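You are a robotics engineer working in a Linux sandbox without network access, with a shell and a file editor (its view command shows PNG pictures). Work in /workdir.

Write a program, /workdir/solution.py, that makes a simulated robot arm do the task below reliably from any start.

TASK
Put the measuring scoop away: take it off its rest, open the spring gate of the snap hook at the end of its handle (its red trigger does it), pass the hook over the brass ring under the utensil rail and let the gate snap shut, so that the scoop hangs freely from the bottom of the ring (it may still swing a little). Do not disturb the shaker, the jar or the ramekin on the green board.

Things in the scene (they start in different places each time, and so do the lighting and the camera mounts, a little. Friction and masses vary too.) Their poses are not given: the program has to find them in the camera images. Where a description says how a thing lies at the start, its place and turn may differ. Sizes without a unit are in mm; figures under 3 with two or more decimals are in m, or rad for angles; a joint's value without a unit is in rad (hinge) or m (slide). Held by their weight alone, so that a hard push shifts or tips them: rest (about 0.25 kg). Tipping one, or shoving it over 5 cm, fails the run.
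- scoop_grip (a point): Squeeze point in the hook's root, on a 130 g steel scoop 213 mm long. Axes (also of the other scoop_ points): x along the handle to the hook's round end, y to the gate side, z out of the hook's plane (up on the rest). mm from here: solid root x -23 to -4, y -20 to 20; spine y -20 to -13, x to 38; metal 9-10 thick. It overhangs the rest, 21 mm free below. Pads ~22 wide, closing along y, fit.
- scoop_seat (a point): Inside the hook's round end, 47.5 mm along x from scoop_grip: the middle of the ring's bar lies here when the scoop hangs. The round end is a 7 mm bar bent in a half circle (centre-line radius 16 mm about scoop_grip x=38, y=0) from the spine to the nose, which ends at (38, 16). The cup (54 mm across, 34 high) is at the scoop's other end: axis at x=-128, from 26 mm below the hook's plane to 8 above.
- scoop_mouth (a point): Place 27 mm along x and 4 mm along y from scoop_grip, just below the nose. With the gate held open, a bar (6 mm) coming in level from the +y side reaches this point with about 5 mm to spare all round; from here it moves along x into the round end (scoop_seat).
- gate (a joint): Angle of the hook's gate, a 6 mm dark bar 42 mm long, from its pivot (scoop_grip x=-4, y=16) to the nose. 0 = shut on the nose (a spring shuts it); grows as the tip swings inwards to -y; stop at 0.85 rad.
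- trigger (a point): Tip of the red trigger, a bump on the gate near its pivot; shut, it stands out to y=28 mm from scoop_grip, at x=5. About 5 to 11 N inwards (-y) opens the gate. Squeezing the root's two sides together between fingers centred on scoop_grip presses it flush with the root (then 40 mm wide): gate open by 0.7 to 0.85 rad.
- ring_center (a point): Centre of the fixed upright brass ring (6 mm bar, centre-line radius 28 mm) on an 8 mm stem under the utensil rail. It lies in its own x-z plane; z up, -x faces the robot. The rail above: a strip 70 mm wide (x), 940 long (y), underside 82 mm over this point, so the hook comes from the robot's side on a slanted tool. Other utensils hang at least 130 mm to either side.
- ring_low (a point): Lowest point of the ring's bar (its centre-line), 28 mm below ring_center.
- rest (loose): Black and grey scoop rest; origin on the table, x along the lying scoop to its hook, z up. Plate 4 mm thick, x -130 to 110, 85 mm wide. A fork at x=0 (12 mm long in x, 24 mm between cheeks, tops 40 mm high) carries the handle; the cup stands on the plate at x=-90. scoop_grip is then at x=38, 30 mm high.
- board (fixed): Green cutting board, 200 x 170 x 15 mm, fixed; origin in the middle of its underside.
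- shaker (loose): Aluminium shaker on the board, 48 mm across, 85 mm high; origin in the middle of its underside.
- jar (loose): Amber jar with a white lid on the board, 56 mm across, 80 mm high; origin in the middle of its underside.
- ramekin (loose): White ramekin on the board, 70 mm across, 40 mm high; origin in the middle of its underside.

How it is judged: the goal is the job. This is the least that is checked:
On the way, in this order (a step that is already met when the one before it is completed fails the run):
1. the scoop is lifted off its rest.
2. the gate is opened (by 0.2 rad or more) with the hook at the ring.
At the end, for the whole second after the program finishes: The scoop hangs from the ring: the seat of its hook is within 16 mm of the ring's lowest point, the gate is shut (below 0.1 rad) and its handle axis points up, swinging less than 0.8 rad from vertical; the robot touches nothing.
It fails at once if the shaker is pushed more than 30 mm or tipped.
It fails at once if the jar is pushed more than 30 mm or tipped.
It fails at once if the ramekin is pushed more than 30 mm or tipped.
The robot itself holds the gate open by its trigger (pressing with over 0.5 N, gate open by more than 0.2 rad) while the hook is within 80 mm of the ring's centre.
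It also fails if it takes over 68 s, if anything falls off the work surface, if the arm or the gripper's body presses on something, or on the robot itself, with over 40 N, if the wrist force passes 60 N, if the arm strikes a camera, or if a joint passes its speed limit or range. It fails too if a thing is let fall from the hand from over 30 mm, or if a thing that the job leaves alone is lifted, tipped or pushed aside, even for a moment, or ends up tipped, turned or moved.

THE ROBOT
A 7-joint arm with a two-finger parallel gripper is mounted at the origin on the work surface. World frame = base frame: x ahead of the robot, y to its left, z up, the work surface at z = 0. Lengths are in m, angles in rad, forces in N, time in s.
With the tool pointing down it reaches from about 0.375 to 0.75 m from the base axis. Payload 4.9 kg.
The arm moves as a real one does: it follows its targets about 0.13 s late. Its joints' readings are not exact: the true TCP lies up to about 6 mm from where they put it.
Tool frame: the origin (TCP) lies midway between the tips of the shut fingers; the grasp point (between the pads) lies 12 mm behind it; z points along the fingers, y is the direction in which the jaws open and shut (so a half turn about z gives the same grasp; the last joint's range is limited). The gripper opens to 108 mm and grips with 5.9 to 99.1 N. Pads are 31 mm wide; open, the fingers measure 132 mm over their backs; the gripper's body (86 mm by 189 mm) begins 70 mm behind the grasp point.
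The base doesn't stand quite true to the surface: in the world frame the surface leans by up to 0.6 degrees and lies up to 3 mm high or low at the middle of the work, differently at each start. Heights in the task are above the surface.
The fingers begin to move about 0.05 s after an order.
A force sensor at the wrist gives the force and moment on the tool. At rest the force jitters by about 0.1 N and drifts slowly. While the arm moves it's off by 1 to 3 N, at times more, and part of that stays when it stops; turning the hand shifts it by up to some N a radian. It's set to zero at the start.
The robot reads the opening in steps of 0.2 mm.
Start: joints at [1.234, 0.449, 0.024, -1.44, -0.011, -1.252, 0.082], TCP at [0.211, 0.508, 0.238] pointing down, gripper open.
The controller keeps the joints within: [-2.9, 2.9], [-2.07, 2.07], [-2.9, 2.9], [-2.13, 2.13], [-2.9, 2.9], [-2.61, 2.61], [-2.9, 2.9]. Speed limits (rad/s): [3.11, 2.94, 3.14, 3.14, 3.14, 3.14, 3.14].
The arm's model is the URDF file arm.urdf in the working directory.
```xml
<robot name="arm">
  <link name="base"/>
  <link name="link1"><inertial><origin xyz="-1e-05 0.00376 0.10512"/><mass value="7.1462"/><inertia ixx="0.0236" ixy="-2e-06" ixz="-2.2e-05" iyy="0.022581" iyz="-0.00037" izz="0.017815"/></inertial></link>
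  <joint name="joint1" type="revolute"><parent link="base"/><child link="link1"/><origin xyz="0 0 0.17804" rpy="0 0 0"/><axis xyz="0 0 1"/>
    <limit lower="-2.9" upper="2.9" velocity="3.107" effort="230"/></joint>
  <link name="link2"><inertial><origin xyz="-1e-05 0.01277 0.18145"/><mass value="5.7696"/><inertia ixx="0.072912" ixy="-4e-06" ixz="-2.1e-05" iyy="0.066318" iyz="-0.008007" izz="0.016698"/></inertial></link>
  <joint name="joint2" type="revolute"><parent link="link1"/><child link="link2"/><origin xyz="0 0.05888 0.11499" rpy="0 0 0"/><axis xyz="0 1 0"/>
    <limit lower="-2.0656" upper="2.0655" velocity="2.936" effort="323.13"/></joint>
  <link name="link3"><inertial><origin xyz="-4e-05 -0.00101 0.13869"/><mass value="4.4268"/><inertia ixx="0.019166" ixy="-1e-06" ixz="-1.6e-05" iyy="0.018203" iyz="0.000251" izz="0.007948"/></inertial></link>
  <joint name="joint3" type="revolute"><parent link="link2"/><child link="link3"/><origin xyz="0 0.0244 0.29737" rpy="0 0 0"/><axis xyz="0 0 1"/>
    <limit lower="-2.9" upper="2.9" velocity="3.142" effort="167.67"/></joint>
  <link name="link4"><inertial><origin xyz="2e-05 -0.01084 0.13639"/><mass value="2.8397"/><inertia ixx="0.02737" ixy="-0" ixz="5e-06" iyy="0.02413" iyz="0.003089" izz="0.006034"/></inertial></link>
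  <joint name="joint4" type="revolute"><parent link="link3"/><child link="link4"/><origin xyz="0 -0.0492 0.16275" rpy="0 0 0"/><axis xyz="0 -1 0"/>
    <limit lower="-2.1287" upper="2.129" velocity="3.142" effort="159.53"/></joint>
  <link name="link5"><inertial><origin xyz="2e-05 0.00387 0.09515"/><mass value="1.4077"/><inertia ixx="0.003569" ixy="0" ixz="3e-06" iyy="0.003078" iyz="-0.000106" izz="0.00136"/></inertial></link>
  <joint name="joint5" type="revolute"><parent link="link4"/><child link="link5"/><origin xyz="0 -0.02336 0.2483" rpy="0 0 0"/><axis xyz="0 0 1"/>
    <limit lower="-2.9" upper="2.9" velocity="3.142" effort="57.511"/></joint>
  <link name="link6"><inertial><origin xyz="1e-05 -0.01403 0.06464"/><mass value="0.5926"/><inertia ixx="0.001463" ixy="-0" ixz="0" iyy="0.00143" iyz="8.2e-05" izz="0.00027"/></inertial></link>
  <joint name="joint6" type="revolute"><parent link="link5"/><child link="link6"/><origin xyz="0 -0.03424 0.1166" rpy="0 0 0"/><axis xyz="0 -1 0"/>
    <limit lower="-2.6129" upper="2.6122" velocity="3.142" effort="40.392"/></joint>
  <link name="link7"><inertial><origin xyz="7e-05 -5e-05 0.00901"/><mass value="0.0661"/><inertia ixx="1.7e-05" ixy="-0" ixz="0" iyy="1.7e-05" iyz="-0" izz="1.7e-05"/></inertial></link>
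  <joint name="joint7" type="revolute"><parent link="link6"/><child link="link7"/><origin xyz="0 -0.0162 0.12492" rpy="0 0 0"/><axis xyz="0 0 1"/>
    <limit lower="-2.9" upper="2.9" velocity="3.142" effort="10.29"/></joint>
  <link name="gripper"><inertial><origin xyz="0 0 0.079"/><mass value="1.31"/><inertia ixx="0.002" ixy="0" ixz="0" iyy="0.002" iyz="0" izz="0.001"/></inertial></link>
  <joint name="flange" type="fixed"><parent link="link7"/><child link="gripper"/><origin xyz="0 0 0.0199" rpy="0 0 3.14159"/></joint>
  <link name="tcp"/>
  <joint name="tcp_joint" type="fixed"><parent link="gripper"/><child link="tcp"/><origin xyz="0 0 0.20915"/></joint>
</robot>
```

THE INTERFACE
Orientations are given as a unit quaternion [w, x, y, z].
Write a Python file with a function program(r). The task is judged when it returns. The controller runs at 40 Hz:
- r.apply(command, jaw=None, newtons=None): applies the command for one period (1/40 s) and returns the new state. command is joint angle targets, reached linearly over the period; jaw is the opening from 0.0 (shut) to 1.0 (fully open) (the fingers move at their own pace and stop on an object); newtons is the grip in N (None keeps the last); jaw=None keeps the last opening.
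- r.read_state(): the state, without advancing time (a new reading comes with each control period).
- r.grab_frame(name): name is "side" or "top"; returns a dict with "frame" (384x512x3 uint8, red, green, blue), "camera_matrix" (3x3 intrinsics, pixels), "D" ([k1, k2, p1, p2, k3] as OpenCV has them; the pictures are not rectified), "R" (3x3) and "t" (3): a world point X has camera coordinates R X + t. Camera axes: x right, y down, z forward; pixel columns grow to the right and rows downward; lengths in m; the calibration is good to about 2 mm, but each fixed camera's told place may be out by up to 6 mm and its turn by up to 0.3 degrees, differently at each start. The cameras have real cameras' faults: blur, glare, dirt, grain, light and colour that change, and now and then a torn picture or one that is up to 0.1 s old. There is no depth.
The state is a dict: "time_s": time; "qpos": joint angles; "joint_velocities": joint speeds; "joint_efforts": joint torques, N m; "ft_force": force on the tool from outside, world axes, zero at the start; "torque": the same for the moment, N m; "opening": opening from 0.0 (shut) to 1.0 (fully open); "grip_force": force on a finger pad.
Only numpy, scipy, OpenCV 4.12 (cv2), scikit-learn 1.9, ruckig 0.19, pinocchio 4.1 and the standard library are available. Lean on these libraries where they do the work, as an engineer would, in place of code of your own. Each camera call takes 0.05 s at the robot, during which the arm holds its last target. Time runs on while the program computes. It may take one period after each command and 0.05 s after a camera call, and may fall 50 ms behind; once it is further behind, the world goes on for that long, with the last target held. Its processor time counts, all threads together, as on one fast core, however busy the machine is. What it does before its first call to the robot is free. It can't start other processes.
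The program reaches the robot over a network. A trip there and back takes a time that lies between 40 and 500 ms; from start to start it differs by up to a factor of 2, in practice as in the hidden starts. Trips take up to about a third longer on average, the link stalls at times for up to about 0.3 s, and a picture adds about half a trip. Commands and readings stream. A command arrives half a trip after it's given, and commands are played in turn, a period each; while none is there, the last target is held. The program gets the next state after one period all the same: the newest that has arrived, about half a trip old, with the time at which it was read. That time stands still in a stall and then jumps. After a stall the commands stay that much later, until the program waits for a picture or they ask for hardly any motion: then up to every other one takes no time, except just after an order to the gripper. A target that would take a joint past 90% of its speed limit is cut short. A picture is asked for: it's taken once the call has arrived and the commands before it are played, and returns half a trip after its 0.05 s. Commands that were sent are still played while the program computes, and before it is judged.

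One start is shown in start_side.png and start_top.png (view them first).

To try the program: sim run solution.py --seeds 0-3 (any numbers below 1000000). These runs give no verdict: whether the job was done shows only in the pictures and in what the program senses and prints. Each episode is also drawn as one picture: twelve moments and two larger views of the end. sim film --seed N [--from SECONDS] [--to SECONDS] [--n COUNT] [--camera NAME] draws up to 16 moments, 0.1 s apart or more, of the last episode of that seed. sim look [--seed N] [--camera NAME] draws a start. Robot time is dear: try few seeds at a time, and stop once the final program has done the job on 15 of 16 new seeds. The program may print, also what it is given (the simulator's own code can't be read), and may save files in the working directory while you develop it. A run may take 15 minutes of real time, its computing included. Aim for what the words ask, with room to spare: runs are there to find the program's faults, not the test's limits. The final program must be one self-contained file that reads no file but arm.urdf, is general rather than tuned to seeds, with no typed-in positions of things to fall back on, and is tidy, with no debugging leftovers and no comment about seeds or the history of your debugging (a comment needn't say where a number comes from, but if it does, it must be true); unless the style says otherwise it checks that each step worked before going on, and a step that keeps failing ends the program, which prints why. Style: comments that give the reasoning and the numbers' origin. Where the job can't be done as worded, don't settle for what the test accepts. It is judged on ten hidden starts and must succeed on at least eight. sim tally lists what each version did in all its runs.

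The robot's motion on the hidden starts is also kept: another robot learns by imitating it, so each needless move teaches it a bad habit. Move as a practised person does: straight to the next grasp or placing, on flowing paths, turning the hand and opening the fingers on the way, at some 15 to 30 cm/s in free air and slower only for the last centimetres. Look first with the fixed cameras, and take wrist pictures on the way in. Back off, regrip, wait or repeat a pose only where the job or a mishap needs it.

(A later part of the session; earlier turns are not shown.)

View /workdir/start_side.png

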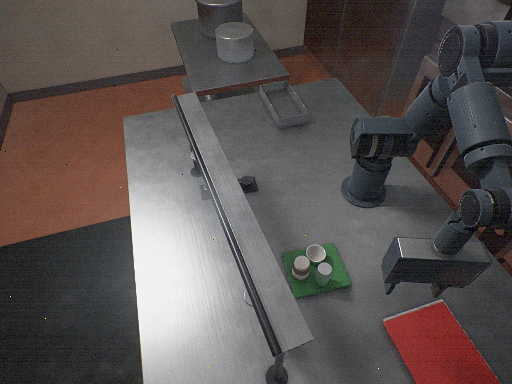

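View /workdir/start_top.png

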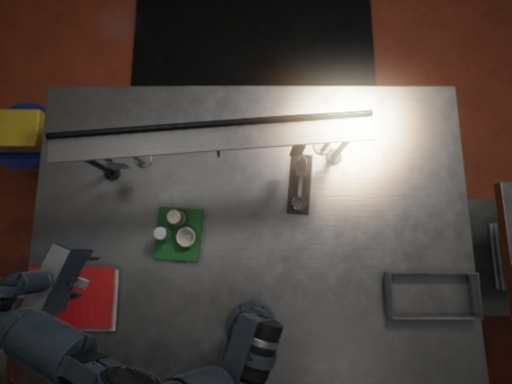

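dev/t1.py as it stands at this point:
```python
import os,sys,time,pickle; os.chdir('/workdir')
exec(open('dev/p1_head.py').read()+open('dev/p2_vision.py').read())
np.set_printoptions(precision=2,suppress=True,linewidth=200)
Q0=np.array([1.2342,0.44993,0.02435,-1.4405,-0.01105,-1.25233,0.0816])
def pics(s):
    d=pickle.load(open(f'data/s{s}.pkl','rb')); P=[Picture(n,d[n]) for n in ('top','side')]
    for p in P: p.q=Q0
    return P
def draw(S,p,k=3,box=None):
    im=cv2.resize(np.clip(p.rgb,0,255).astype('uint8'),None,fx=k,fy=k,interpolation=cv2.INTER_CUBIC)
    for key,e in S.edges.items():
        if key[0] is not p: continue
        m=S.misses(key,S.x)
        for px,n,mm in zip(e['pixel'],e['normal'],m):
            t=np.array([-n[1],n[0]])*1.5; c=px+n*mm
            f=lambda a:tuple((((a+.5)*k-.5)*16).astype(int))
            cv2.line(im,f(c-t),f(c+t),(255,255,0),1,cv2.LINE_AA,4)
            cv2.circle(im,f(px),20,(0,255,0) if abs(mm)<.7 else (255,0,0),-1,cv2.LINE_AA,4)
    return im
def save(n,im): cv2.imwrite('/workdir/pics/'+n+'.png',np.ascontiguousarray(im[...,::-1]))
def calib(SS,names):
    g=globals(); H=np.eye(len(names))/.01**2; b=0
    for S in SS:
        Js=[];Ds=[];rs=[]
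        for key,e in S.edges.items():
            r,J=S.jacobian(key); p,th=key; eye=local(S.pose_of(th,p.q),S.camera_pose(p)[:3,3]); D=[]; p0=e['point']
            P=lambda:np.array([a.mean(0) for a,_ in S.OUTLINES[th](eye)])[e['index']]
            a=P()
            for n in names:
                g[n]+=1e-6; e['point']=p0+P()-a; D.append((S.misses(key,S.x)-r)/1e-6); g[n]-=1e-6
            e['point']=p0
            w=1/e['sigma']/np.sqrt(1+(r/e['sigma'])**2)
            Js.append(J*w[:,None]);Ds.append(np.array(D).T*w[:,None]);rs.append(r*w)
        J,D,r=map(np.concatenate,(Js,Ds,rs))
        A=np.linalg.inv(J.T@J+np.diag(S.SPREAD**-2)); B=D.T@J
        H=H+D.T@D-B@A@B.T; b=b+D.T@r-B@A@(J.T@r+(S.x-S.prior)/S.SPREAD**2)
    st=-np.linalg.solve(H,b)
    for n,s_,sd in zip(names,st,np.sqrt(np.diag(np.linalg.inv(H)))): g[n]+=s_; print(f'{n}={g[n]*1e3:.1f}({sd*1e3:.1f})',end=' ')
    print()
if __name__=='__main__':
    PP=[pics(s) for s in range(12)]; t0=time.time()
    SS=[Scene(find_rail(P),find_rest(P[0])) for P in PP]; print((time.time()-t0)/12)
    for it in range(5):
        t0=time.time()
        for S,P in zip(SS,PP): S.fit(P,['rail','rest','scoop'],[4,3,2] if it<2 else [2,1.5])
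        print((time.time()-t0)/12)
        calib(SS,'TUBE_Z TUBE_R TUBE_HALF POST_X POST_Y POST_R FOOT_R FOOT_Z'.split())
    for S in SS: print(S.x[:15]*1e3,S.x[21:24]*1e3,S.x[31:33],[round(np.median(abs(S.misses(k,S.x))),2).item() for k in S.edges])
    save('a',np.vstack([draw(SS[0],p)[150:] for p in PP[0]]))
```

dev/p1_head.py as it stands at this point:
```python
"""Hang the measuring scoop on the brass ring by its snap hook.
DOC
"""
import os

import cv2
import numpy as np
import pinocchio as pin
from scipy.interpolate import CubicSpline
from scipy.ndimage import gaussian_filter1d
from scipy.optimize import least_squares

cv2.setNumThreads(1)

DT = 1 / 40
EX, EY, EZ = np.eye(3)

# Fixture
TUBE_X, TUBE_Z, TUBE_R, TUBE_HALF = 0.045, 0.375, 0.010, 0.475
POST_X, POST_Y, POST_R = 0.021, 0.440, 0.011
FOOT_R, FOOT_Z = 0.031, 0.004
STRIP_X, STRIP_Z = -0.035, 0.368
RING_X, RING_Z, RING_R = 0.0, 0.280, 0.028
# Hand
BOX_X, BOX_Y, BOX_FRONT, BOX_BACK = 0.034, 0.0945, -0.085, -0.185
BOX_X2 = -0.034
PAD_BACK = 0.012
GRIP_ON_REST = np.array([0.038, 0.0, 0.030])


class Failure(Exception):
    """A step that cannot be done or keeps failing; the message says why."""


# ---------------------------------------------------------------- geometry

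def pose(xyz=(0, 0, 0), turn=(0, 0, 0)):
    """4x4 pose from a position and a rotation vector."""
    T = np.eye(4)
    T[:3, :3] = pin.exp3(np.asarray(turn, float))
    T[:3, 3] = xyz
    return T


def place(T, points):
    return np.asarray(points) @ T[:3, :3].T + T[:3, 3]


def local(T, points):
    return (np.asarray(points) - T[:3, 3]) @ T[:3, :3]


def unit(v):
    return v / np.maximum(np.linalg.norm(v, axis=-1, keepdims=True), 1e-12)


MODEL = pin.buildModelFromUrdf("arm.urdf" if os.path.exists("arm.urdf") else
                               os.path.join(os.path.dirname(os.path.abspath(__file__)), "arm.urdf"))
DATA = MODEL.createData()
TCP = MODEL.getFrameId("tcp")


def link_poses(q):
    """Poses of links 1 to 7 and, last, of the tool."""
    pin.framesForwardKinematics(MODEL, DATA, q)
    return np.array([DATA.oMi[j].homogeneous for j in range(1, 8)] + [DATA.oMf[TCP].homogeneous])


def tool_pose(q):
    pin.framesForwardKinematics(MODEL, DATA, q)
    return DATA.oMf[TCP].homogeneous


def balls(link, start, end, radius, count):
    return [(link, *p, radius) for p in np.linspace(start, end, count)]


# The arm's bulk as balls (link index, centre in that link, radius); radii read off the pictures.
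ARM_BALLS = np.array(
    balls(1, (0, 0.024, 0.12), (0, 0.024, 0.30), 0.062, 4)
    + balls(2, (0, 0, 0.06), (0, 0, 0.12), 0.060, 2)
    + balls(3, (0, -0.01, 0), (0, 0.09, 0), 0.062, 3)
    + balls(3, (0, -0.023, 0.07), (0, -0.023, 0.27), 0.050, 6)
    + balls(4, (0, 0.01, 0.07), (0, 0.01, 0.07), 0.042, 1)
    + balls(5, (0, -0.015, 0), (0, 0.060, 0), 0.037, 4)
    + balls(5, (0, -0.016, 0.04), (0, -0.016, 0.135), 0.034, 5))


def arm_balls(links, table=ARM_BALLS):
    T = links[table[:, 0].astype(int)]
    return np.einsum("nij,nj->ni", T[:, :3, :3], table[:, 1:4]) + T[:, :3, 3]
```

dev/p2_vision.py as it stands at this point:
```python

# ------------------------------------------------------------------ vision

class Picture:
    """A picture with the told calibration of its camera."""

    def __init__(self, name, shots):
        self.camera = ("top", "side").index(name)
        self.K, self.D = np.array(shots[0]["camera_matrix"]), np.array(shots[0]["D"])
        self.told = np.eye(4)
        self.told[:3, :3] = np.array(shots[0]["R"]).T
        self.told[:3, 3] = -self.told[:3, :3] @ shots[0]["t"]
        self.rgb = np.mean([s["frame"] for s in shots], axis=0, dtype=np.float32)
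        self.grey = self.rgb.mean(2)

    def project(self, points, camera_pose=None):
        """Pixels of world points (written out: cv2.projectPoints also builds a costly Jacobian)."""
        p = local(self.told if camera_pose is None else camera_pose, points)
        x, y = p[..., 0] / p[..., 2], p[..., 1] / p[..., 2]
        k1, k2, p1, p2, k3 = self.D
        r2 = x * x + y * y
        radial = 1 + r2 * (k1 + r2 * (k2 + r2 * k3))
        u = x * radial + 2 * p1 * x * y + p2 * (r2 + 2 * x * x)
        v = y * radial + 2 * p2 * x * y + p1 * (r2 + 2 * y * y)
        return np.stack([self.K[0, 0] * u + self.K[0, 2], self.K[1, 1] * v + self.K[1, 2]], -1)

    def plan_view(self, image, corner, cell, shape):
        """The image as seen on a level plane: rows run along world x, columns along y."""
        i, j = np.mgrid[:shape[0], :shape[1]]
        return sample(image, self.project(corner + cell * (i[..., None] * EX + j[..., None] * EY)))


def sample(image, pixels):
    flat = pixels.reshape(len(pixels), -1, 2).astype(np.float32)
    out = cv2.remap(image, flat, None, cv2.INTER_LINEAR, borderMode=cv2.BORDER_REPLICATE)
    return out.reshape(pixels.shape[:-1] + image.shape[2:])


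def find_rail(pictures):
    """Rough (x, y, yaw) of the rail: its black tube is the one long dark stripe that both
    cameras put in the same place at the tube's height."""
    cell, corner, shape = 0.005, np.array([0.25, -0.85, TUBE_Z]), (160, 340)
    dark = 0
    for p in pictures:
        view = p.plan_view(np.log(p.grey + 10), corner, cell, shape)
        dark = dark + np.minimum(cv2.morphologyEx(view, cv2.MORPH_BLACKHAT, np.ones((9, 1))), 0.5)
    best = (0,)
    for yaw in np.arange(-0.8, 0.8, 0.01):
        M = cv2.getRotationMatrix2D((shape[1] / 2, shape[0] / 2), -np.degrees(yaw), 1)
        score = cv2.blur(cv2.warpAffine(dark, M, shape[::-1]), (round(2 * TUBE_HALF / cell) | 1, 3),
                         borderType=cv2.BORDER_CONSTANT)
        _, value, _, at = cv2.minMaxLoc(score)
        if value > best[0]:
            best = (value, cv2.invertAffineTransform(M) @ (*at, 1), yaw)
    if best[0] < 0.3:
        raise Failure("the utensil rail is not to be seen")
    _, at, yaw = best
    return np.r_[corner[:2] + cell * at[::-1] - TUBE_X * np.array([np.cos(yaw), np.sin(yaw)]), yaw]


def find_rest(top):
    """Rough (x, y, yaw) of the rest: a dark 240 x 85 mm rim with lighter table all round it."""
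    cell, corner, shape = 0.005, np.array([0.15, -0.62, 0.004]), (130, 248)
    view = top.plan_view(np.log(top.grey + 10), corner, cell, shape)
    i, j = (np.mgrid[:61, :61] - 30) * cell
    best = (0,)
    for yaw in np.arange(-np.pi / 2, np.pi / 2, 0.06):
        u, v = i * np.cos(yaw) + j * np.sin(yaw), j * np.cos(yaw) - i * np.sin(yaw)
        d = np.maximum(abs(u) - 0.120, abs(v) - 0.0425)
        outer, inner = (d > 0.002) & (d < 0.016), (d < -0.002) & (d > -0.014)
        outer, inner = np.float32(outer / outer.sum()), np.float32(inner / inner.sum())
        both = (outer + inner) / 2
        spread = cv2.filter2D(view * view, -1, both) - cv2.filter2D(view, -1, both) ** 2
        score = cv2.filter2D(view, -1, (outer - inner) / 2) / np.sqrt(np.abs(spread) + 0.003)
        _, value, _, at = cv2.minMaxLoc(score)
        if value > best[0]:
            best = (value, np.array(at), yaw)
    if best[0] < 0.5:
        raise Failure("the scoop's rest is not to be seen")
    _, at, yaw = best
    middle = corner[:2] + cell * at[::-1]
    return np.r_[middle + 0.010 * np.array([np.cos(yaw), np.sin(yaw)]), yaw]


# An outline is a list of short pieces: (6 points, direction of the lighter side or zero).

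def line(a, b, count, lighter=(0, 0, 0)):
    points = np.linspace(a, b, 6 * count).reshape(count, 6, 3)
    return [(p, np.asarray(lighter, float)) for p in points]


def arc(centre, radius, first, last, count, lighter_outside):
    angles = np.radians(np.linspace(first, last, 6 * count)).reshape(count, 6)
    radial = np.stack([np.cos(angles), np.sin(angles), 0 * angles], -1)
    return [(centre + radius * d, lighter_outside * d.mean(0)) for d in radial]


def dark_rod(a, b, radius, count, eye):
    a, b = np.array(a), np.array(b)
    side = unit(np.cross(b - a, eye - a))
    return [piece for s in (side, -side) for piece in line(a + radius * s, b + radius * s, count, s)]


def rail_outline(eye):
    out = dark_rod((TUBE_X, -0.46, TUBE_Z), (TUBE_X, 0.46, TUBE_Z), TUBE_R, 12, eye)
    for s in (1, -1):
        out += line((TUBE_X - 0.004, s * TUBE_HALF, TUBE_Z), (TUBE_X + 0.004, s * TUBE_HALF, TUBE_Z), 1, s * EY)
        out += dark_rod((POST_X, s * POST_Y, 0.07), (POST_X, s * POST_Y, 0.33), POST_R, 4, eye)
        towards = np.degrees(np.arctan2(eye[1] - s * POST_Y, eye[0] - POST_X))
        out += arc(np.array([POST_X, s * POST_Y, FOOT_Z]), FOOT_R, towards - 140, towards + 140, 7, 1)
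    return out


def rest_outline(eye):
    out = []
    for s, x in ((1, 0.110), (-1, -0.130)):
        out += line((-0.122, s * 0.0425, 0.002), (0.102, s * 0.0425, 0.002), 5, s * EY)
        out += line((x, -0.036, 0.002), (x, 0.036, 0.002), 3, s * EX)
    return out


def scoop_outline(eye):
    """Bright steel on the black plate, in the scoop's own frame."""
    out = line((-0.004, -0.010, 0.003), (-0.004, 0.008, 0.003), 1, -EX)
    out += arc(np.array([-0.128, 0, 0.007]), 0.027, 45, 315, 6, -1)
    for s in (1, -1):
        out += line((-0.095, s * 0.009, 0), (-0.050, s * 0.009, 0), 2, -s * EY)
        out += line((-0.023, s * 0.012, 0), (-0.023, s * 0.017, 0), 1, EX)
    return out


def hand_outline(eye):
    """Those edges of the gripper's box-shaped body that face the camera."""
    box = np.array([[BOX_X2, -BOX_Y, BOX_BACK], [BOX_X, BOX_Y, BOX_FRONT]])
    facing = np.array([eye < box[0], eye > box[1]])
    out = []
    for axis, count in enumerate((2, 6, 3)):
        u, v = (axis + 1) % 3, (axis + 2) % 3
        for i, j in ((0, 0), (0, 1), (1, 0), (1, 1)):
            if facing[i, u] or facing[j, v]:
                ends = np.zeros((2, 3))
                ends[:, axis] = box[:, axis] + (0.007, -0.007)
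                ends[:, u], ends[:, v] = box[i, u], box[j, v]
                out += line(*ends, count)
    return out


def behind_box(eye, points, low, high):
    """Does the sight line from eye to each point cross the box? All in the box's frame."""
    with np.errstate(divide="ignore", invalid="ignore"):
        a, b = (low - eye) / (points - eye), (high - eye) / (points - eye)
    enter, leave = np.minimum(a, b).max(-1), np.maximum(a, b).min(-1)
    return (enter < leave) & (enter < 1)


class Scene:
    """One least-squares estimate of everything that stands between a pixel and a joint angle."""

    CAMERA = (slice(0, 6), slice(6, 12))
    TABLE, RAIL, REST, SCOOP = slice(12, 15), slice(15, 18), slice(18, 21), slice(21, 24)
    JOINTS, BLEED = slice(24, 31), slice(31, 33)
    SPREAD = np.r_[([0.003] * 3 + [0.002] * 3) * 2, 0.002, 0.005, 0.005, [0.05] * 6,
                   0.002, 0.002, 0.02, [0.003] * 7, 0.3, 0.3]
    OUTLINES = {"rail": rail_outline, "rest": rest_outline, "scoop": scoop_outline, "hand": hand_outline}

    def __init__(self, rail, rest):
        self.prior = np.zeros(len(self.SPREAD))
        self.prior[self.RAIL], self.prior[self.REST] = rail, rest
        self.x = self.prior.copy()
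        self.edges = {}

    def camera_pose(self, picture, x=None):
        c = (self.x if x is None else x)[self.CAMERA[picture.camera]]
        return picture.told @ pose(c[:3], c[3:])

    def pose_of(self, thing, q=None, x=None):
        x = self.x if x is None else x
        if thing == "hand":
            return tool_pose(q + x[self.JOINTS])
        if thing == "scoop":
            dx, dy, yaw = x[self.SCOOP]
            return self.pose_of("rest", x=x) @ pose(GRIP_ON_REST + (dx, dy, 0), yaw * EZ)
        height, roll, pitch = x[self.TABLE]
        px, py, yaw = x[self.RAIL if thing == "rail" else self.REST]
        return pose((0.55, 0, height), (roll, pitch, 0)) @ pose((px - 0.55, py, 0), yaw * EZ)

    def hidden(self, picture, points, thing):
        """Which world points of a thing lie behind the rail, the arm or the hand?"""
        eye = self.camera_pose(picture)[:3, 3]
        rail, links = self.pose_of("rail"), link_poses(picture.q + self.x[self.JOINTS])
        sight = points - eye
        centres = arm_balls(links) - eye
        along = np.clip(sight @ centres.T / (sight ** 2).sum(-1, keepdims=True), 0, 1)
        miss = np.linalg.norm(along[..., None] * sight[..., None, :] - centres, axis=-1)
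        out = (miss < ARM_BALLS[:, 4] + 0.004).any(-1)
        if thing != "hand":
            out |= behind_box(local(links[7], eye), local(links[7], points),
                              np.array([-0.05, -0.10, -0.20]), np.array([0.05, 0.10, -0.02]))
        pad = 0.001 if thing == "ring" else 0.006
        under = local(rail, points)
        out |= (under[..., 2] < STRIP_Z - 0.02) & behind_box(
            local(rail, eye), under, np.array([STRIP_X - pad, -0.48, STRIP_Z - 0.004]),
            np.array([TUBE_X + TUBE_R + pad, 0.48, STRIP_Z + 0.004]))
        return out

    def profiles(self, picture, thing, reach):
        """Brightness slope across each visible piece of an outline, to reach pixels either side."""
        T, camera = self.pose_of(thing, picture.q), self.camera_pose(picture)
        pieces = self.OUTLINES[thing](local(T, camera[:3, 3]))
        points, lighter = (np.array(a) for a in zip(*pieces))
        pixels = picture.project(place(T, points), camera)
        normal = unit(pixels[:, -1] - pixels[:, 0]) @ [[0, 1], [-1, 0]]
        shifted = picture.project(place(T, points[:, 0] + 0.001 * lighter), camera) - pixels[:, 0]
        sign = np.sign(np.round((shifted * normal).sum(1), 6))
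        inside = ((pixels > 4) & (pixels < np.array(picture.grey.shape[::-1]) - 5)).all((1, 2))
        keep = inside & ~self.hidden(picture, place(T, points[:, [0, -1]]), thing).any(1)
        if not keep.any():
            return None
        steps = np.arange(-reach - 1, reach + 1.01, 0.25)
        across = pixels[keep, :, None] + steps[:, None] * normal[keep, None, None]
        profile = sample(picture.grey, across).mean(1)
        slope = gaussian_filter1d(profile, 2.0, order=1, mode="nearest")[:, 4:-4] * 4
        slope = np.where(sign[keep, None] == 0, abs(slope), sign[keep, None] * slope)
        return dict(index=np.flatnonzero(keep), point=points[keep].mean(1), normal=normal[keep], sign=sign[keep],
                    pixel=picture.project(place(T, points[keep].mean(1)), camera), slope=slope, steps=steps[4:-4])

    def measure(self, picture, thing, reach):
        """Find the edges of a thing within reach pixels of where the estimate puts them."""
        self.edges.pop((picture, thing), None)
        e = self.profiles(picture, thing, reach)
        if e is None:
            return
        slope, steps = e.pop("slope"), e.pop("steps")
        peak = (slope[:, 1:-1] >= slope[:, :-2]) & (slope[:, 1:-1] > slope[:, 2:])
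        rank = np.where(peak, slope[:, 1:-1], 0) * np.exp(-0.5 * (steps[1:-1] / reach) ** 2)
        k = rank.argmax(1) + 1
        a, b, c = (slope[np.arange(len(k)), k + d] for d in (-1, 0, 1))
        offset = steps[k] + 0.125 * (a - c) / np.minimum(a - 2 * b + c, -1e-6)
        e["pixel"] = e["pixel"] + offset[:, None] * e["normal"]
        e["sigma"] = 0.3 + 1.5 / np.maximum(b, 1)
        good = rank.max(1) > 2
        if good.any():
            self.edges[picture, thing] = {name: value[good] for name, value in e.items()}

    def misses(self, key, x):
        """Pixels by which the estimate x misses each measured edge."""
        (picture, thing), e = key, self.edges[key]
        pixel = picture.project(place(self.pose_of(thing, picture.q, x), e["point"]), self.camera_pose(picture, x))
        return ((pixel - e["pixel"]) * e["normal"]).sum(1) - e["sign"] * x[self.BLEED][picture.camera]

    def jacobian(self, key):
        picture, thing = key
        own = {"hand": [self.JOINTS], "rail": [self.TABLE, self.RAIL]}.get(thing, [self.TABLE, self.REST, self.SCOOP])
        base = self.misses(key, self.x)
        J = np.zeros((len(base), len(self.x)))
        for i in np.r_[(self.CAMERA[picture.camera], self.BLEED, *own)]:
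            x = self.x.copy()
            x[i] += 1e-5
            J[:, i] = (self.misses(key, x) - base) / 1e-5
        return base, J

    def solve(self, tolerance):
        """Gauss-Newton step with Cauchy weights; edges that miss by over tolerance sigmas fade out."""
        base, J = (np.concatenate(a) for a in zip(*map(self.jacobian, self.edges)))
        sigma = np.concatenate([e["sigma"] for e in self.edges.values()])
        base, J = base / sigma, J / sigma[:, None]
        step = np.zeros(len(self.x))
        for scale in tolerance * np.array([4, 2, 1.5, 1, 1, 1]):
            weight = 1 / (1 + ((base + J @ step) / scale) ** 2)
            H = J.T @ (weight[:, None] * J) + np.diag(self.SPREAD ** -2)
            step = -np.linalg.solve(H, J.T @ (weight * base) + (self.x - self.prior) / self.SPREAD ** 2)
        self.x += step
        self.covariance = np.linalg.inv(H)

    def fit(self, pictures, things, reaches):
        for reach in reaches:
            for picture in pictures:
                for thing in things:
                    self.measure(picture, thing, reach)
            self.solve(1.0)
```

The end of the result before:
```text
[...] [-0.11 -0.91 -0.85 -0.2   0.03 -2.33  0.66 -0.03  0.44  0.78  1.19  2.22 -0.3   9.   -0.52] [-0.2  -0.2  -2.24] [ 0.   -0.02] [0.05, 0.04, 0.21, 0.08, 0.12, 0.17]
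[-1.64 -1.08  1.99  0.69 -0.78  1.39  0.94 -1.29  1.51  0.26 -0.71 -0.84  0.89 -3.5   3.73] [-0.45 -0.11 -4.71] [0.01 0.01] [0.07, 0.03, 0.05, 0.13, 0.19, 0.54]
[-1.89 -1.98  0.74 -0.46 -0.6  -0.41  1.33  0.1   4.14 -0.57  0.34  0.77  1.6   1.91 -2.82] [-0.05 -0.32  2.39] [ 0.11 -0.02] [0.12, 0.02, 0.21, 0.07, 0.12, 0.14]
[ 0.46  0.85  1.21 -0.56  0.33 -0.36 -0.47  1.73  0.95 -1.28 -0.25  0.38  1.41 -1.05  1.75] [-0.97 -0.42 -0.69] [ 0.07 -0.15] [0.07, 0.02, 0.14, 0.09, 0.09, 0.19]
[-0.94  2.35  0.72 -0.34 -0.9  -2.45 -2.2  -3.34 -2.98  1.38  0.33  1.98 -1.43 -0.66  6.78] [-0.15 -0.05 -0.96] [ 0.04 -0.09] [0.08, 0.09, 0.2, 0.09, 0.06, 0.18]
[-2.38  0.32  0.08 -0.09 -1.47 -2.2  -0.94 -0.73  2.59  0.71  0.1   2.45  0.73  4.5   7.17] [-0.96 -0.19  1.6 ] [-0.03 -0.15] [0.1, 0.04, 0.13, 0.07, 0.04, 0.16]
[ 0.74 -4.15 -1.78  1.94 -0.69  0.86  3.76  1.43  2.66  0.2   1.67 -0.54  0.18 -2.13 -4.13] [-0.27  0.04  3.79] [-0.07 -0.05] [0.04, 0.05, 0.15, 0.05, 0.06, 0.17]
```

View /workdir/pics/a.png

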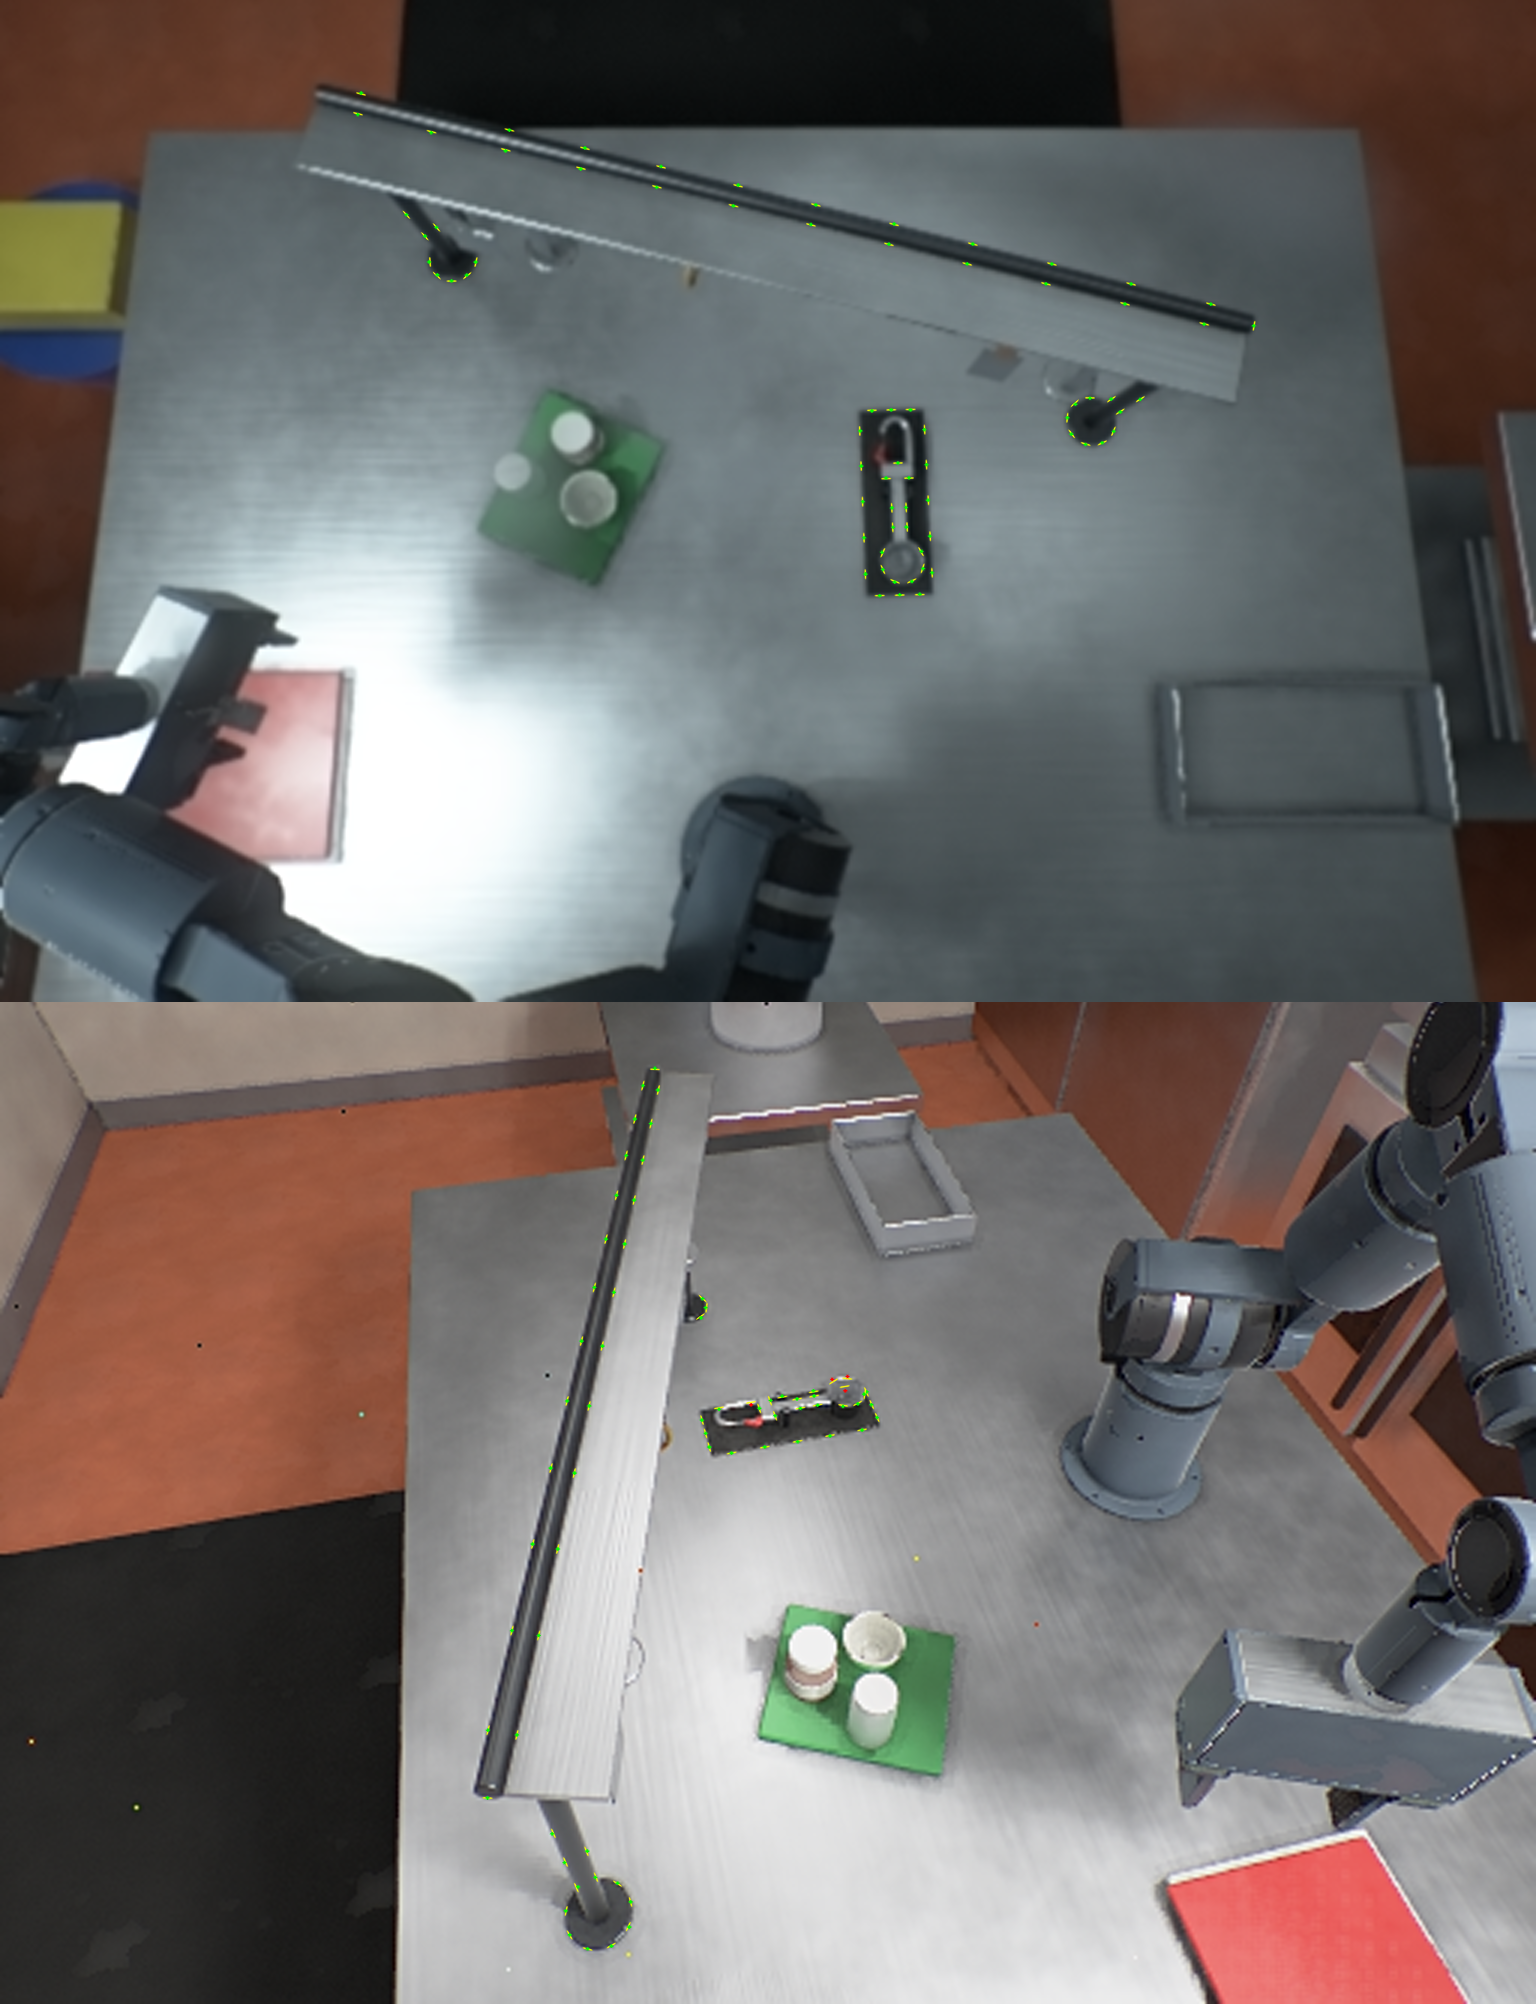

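```bash
cd /workdir/dev; python - <<'E'
s=open('p1_head.py').read()
s=s.replace("0.045, 0.375, 0.010, 0.475","0.045, 0.380, 0.010, 0.473").replace("0.021, 0.440, 0.011","0.0205, 0.440, 0.0093").replace("0.031, 0.004","0.0323, 0.003").replace("-0.085, -0.185","-0.095, -0.203")
open('p1_head.py','w').write(s)
s=open('p2_vision.py').read()
s=s.replace("JOINTS, BLEED = slice(24, 31), slice(31, 33)","JOINTS = slice(24, 31)").replace(", 0.3, 0.3]","]").replace(' - e["sign"] * x[self.BLEED][picture.camera]','').replace("self.BLEED, ","").replace('0.3 + 1.5 / np','0.18 + 1.2 / np').replace(" sign=sign[keep],\n","\n")
open('p2_vision.py','w').write(s)
E
cat > t2.py <<'E'
exec(open('/workdir/dev/t1.py').read().split("if __name__")[0])
PP=[pics(s) for s in range(12)]
SS=[Scene(find_rail(P),find_rest(P[0])) for P in PP]
for S,P in zip(SS,PP): S.fit(P,['rail','rest','scoop'],[4,3,2,1.5])
for it in range(8):
    for S,P in zip(SS,PP): S.fit(P,['hand'],[4,3] if it<4 else [2,1.5])
    calib(SS,'TUBE_Z BOX_X BOX_X2 BOX_Y BOX_FRONT BOX_BACK'.split())
for S,P in zip(SS,PP): print(S.x[24:31]*1e3,(S.pose_of('hand',Q0)-tool_pose(Q0))[:3,3]*1e3,[round(np.median(abs(S.misses(k,S.x))),2).item() for k in S.edges][-2:])
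save('a',np.vstack([np.hstack([draw(SS[s],PP[s][1],6)[1300:2000,2200:],draw(SS[s],PP[s][0],6)[1400:2100,:800]]) for s in (0,9)]))
E
python t2.py
```

View /workdir/pics/a.png

```text
TUBE_Z=379.8(0.3) BOX_X=31.7(0.8) BOX_X2=-34.0(0.8) BOX_Y=94.1(0.2) BOX_FRONT=-96.1(0.8) BOX_BACK=-205.5(0.8) 
TUBE_Z=379.6(0.3) BOX_X=29.6(0.8) BOX_X2=-34.2(0.8) BOX_Y=93.8(0.1) BOX_FRONT=-97.6(0.7) BOX_BACK=-207.8(0.8) 
TUBE_Z=379.3(0.3) BOX_X=29.0(0.8) BOX_X2=-33.5(0.8) BOX_Y=93.7(0.1) BOX_FRONT=-98.1(0.7) BOX_BACK=-208.6(0.7) 
TUBE_Z=379.1(0.3) BOX_X=29.0(0.8) BOX_X2=-32.2(0.8) BOX_Y=93.5(0.1) BOX_FRONT=-98.5(0.7) BOX_BACK=-209.3(0.7) 
TUBE_Z=379.0(0.3) BOX_X=29.1(0.8) BOX_X2=-31.7(0.8) BOX_Y=93.5(0.1) BOX_FRONT=-98.5(0.7) BOX_BACK=-209.2(0.7) 
TUBE_Z=378.9(0.3) BOX_X=29.0(0.8) BOX_X2=-31.3(0.8) BOX_Y=93.5(0.1) BOX_FRONT=-98.6(0.7) BOX_BACK=-209.2(0.7) 
TUBE_Z=378.9(0.3) BOX_X=28.8(0.8) BOX_X2=-30.8(0.8) BOX_Y=93.6(0.1) BOX_FRONT=-98.9(0.7) BOX_BACK=-209.2(0.7) 
TUBE_Z=378.8(0.3) BOX_X=28.6(0.8) BOX_X2=-30.4(0.8) BOX_Y=93.6(0.1) BOX_FRONT=-99.0(0.7) BOX_BACK=-209.0(0.7) 
[0.5  0.68 0.75 0.17 1.04 1.21 0.53] [-0.79  0.85 -0.4 ] [0.29, 0.23]
[ 2.66  0.62  3.72  0.4   1.51  0.59 -2.77] [-3.43  2.02 -0.46] [0.24, 0.17]
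[-1.25  3.27  0.76 -1.6   2.55  0.4  -0.41] [-0.8  -0.58 -2.5 ] [0.13, 0.37]
[ 3.17 -1.17  3.24  0.7  -0.79 -0.59 -4.07] [-2.77  1.63  0.76] [0.38, 0.32]
[ 1.24  1.55  2.46 -2.15  2.44  1.06 -2.03] [-2.78  0.45 -1.83] [0.51, 0.17]
[ 3.18  1.32  3.95  0.76  0.45  0.94 -3.17] [-3.38  2.34 -0.68] [0.4, 0.32]
[ 3.05 -0.51  3.32  0.72 -0.48 -0.94 -3.71] [-2.9   1.51  0.39] [0.36, 0.15]
[ 3.73 -1.73  3.4   0.32 -0.81 -0.12 -4.1 ] [-3.12  1.8   0.93] [0.25, 0.2]
[ 2.63 -3.88  2.17  1.55 -0.74 -2.23 -2.92] [-2.02  1.2   2.6 ] [0.68, 0.19]
[ 3.74 -1.08  4.44  1.08 -1.5  -0.63 -6.75] [-3.33  2.16  0.82] [0.47, 0.31]
[ 2.42 -0.23  3.47  0.79  1.02  1.   -3.38] [-2.92  2.22  0.18] [0.34, 0.11]
[ 1.36 -1.09  2.58 -1.49  3.04 -0.49 -2.3 ] [-3.11  0.47 -0.19] [0.38, 0.25]
```

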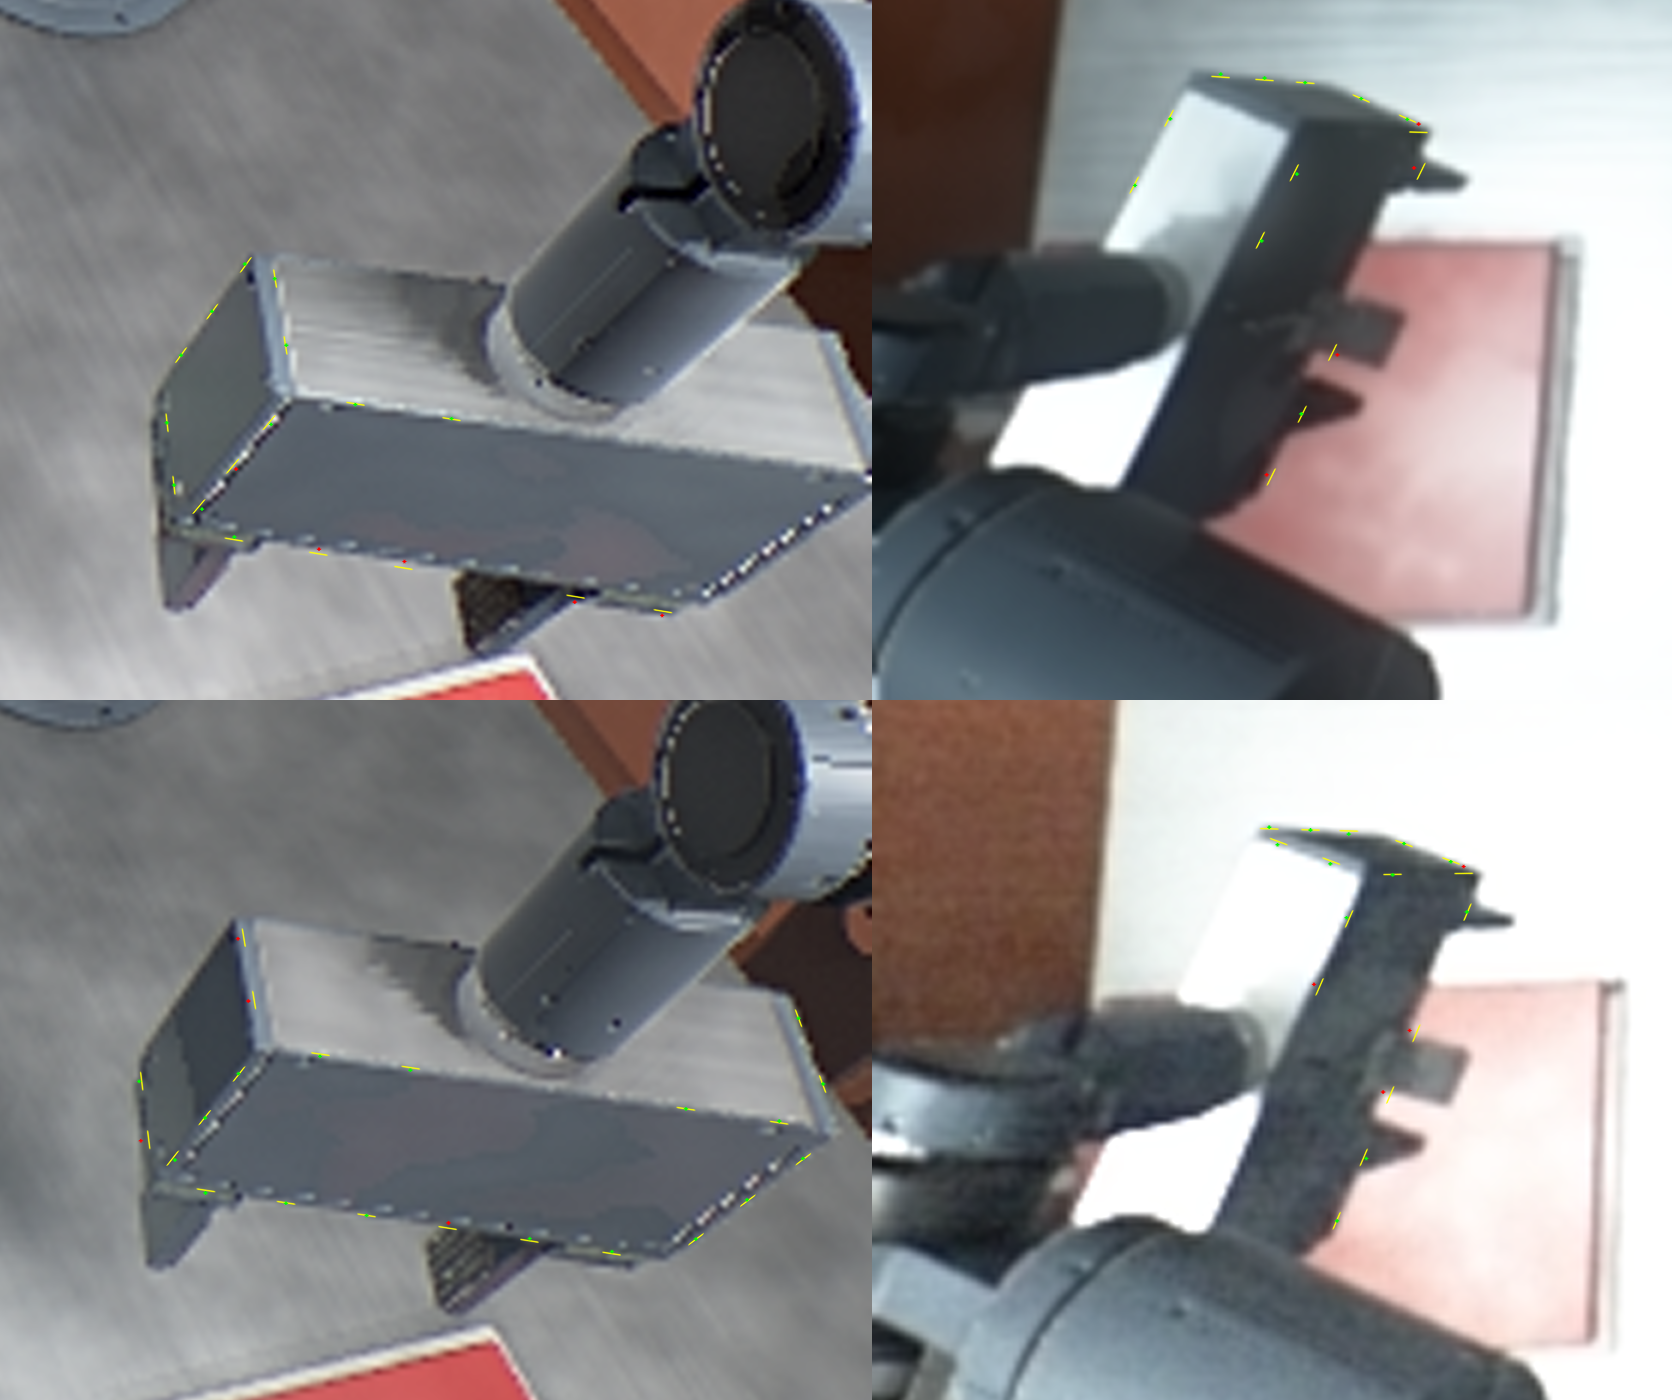

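```bash
cd /workdir/dev; cat > t3.py <<'E'
exec(open('/workdir/dev/t1.py').read().split("if __name__")[0])
PP=[pics(s) for s in range(12)]
SS=[Scene(find_rail(P),find_rest(P[0])) for P in PP]
for S,P in zip(SS,PP): S.fit(P,['rail','rest','scoop'],[4,3,2,1.5])
# strip near edge / end edges as mean |slope| over (x,z)
xs=np.arange(-.045,-.025,.0005)
for z in (.362,.366,.37,.374,.378,.382):
  o=[]
  for c in (0,1):
    v=[]
    for S,P in zip(SS,PP):
        pts=np.stack(np.broadcast_arrays(xs[:,None],np.linspace(-.4,.4,200)[None],z),-1)
        g=sample(P[c].grey,P[c].project(place(S.pose_of('rail'),pts),S.camera_pose(P[c])))
        g=np.abs(np.gradient(g.reshape(len(xs),10,20).mean(2),axis=0)).mean(1); v.append(g/g.max())
    v=np.mean(v,0); v=np.maximum(v-.6*v.max(),0); o.append((v@xs/v.sum())*1e3)
  print(z,np.array(o))
def resp(S,P,rx,rz,ys):
    a=np.radians(np.arange(0,360,6)); out=[]
    c=np.stack([rx+RING_R*np.cos(a),0*a,rz+RING_R*np.sin(a)],-1); T=S.pose_of('rail')
    pts=place(T,c+ys[:,None,None]*EY)
    for p in P:
        Y=(p.rgb@np.float32([.6,.4,-1]))/(cv2.blur(p.grey,(9,9))+10)
        Y=cv2.GaussianBlur(Y,(0,0),.6); Y=Y-cv2.medianBlur(Y,5)*0-cv2.blur(Y,(9,9))
        vis=~S.hidden(p,pts[len(ys)//2],'ring')
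        out.append((sample(Y,p.project(pts,S.camera_pose(p)))*vis).sum(1))
    return np.array(out)
ys=np.arange(-.12,.12,.001)
rxs=np.arange(-.008,.0121,.002)
print('     ',rxs*1e3)
for rz in np.arange(.272,.312,.004):
    print(round(rz,3),np.array([sum(resp(SS[s],PP[s],rx,rz,ys).sum(0).max() for s in (0,3,6,11,1)) for rx in rxs]))
E
python t3.py
```

```text
0.362 [-29.11 -33.15]
0.366 [-30.46 -33.5 ]
0.37 [-31.94 -33.93]
0.374 [-33.41 -34.13]
0.378 [-34.75 -34.01]
0.382 [-36.06 -33.49]
      [-8. -6. -4. -2.  0.  2.  4.  6.  8. 10. 12.]
0.272 [4.92 5.13 4.79 4.3  4.84 5.25 4.94 5.18 4.93 4.85 4.81]
0.276 [4.85 5.39 5.63 5.75 5.7  5.45 5.5  5.2  4.82 4.88 4.64]
0.28 [4.72 5.54 6.42 6.95 7.22 6.55 5.8  4.69 4.69 4.52 4.32]
0.284 [4.32 5.47 6.93 8.53 9.11 7.77 6.33 4.75 4.44 4.53 4.37]
0.288 [ 2.73  4.99  7.14  9.5  10.26  8.51  6.33  5.07  4.68  4.28  3.95]
0.292 [ 2.97  4.16  6.93  9.29 10.56  9.21  6.36  5.38  4.59  4.06  3.79]
0.296 [3.7  4.84 6.53 8.73 9.74 8.78 7.04 5.91 4.82 3.85 3.35]
0.3 [4.47 5.36 6.53 8.01 7.93 7.68 6.87 6.45 5.17 3.63 2.78]
0.304 [4.75 5.49 6.28 6.9  7.27 6.13 6.1  6.08 5.27 3.87 2.45]
0.308 [5.04 5.49 6.03 6.33 5.85 5.51 5.3  5.52 5.3  4.11 2.46]
```

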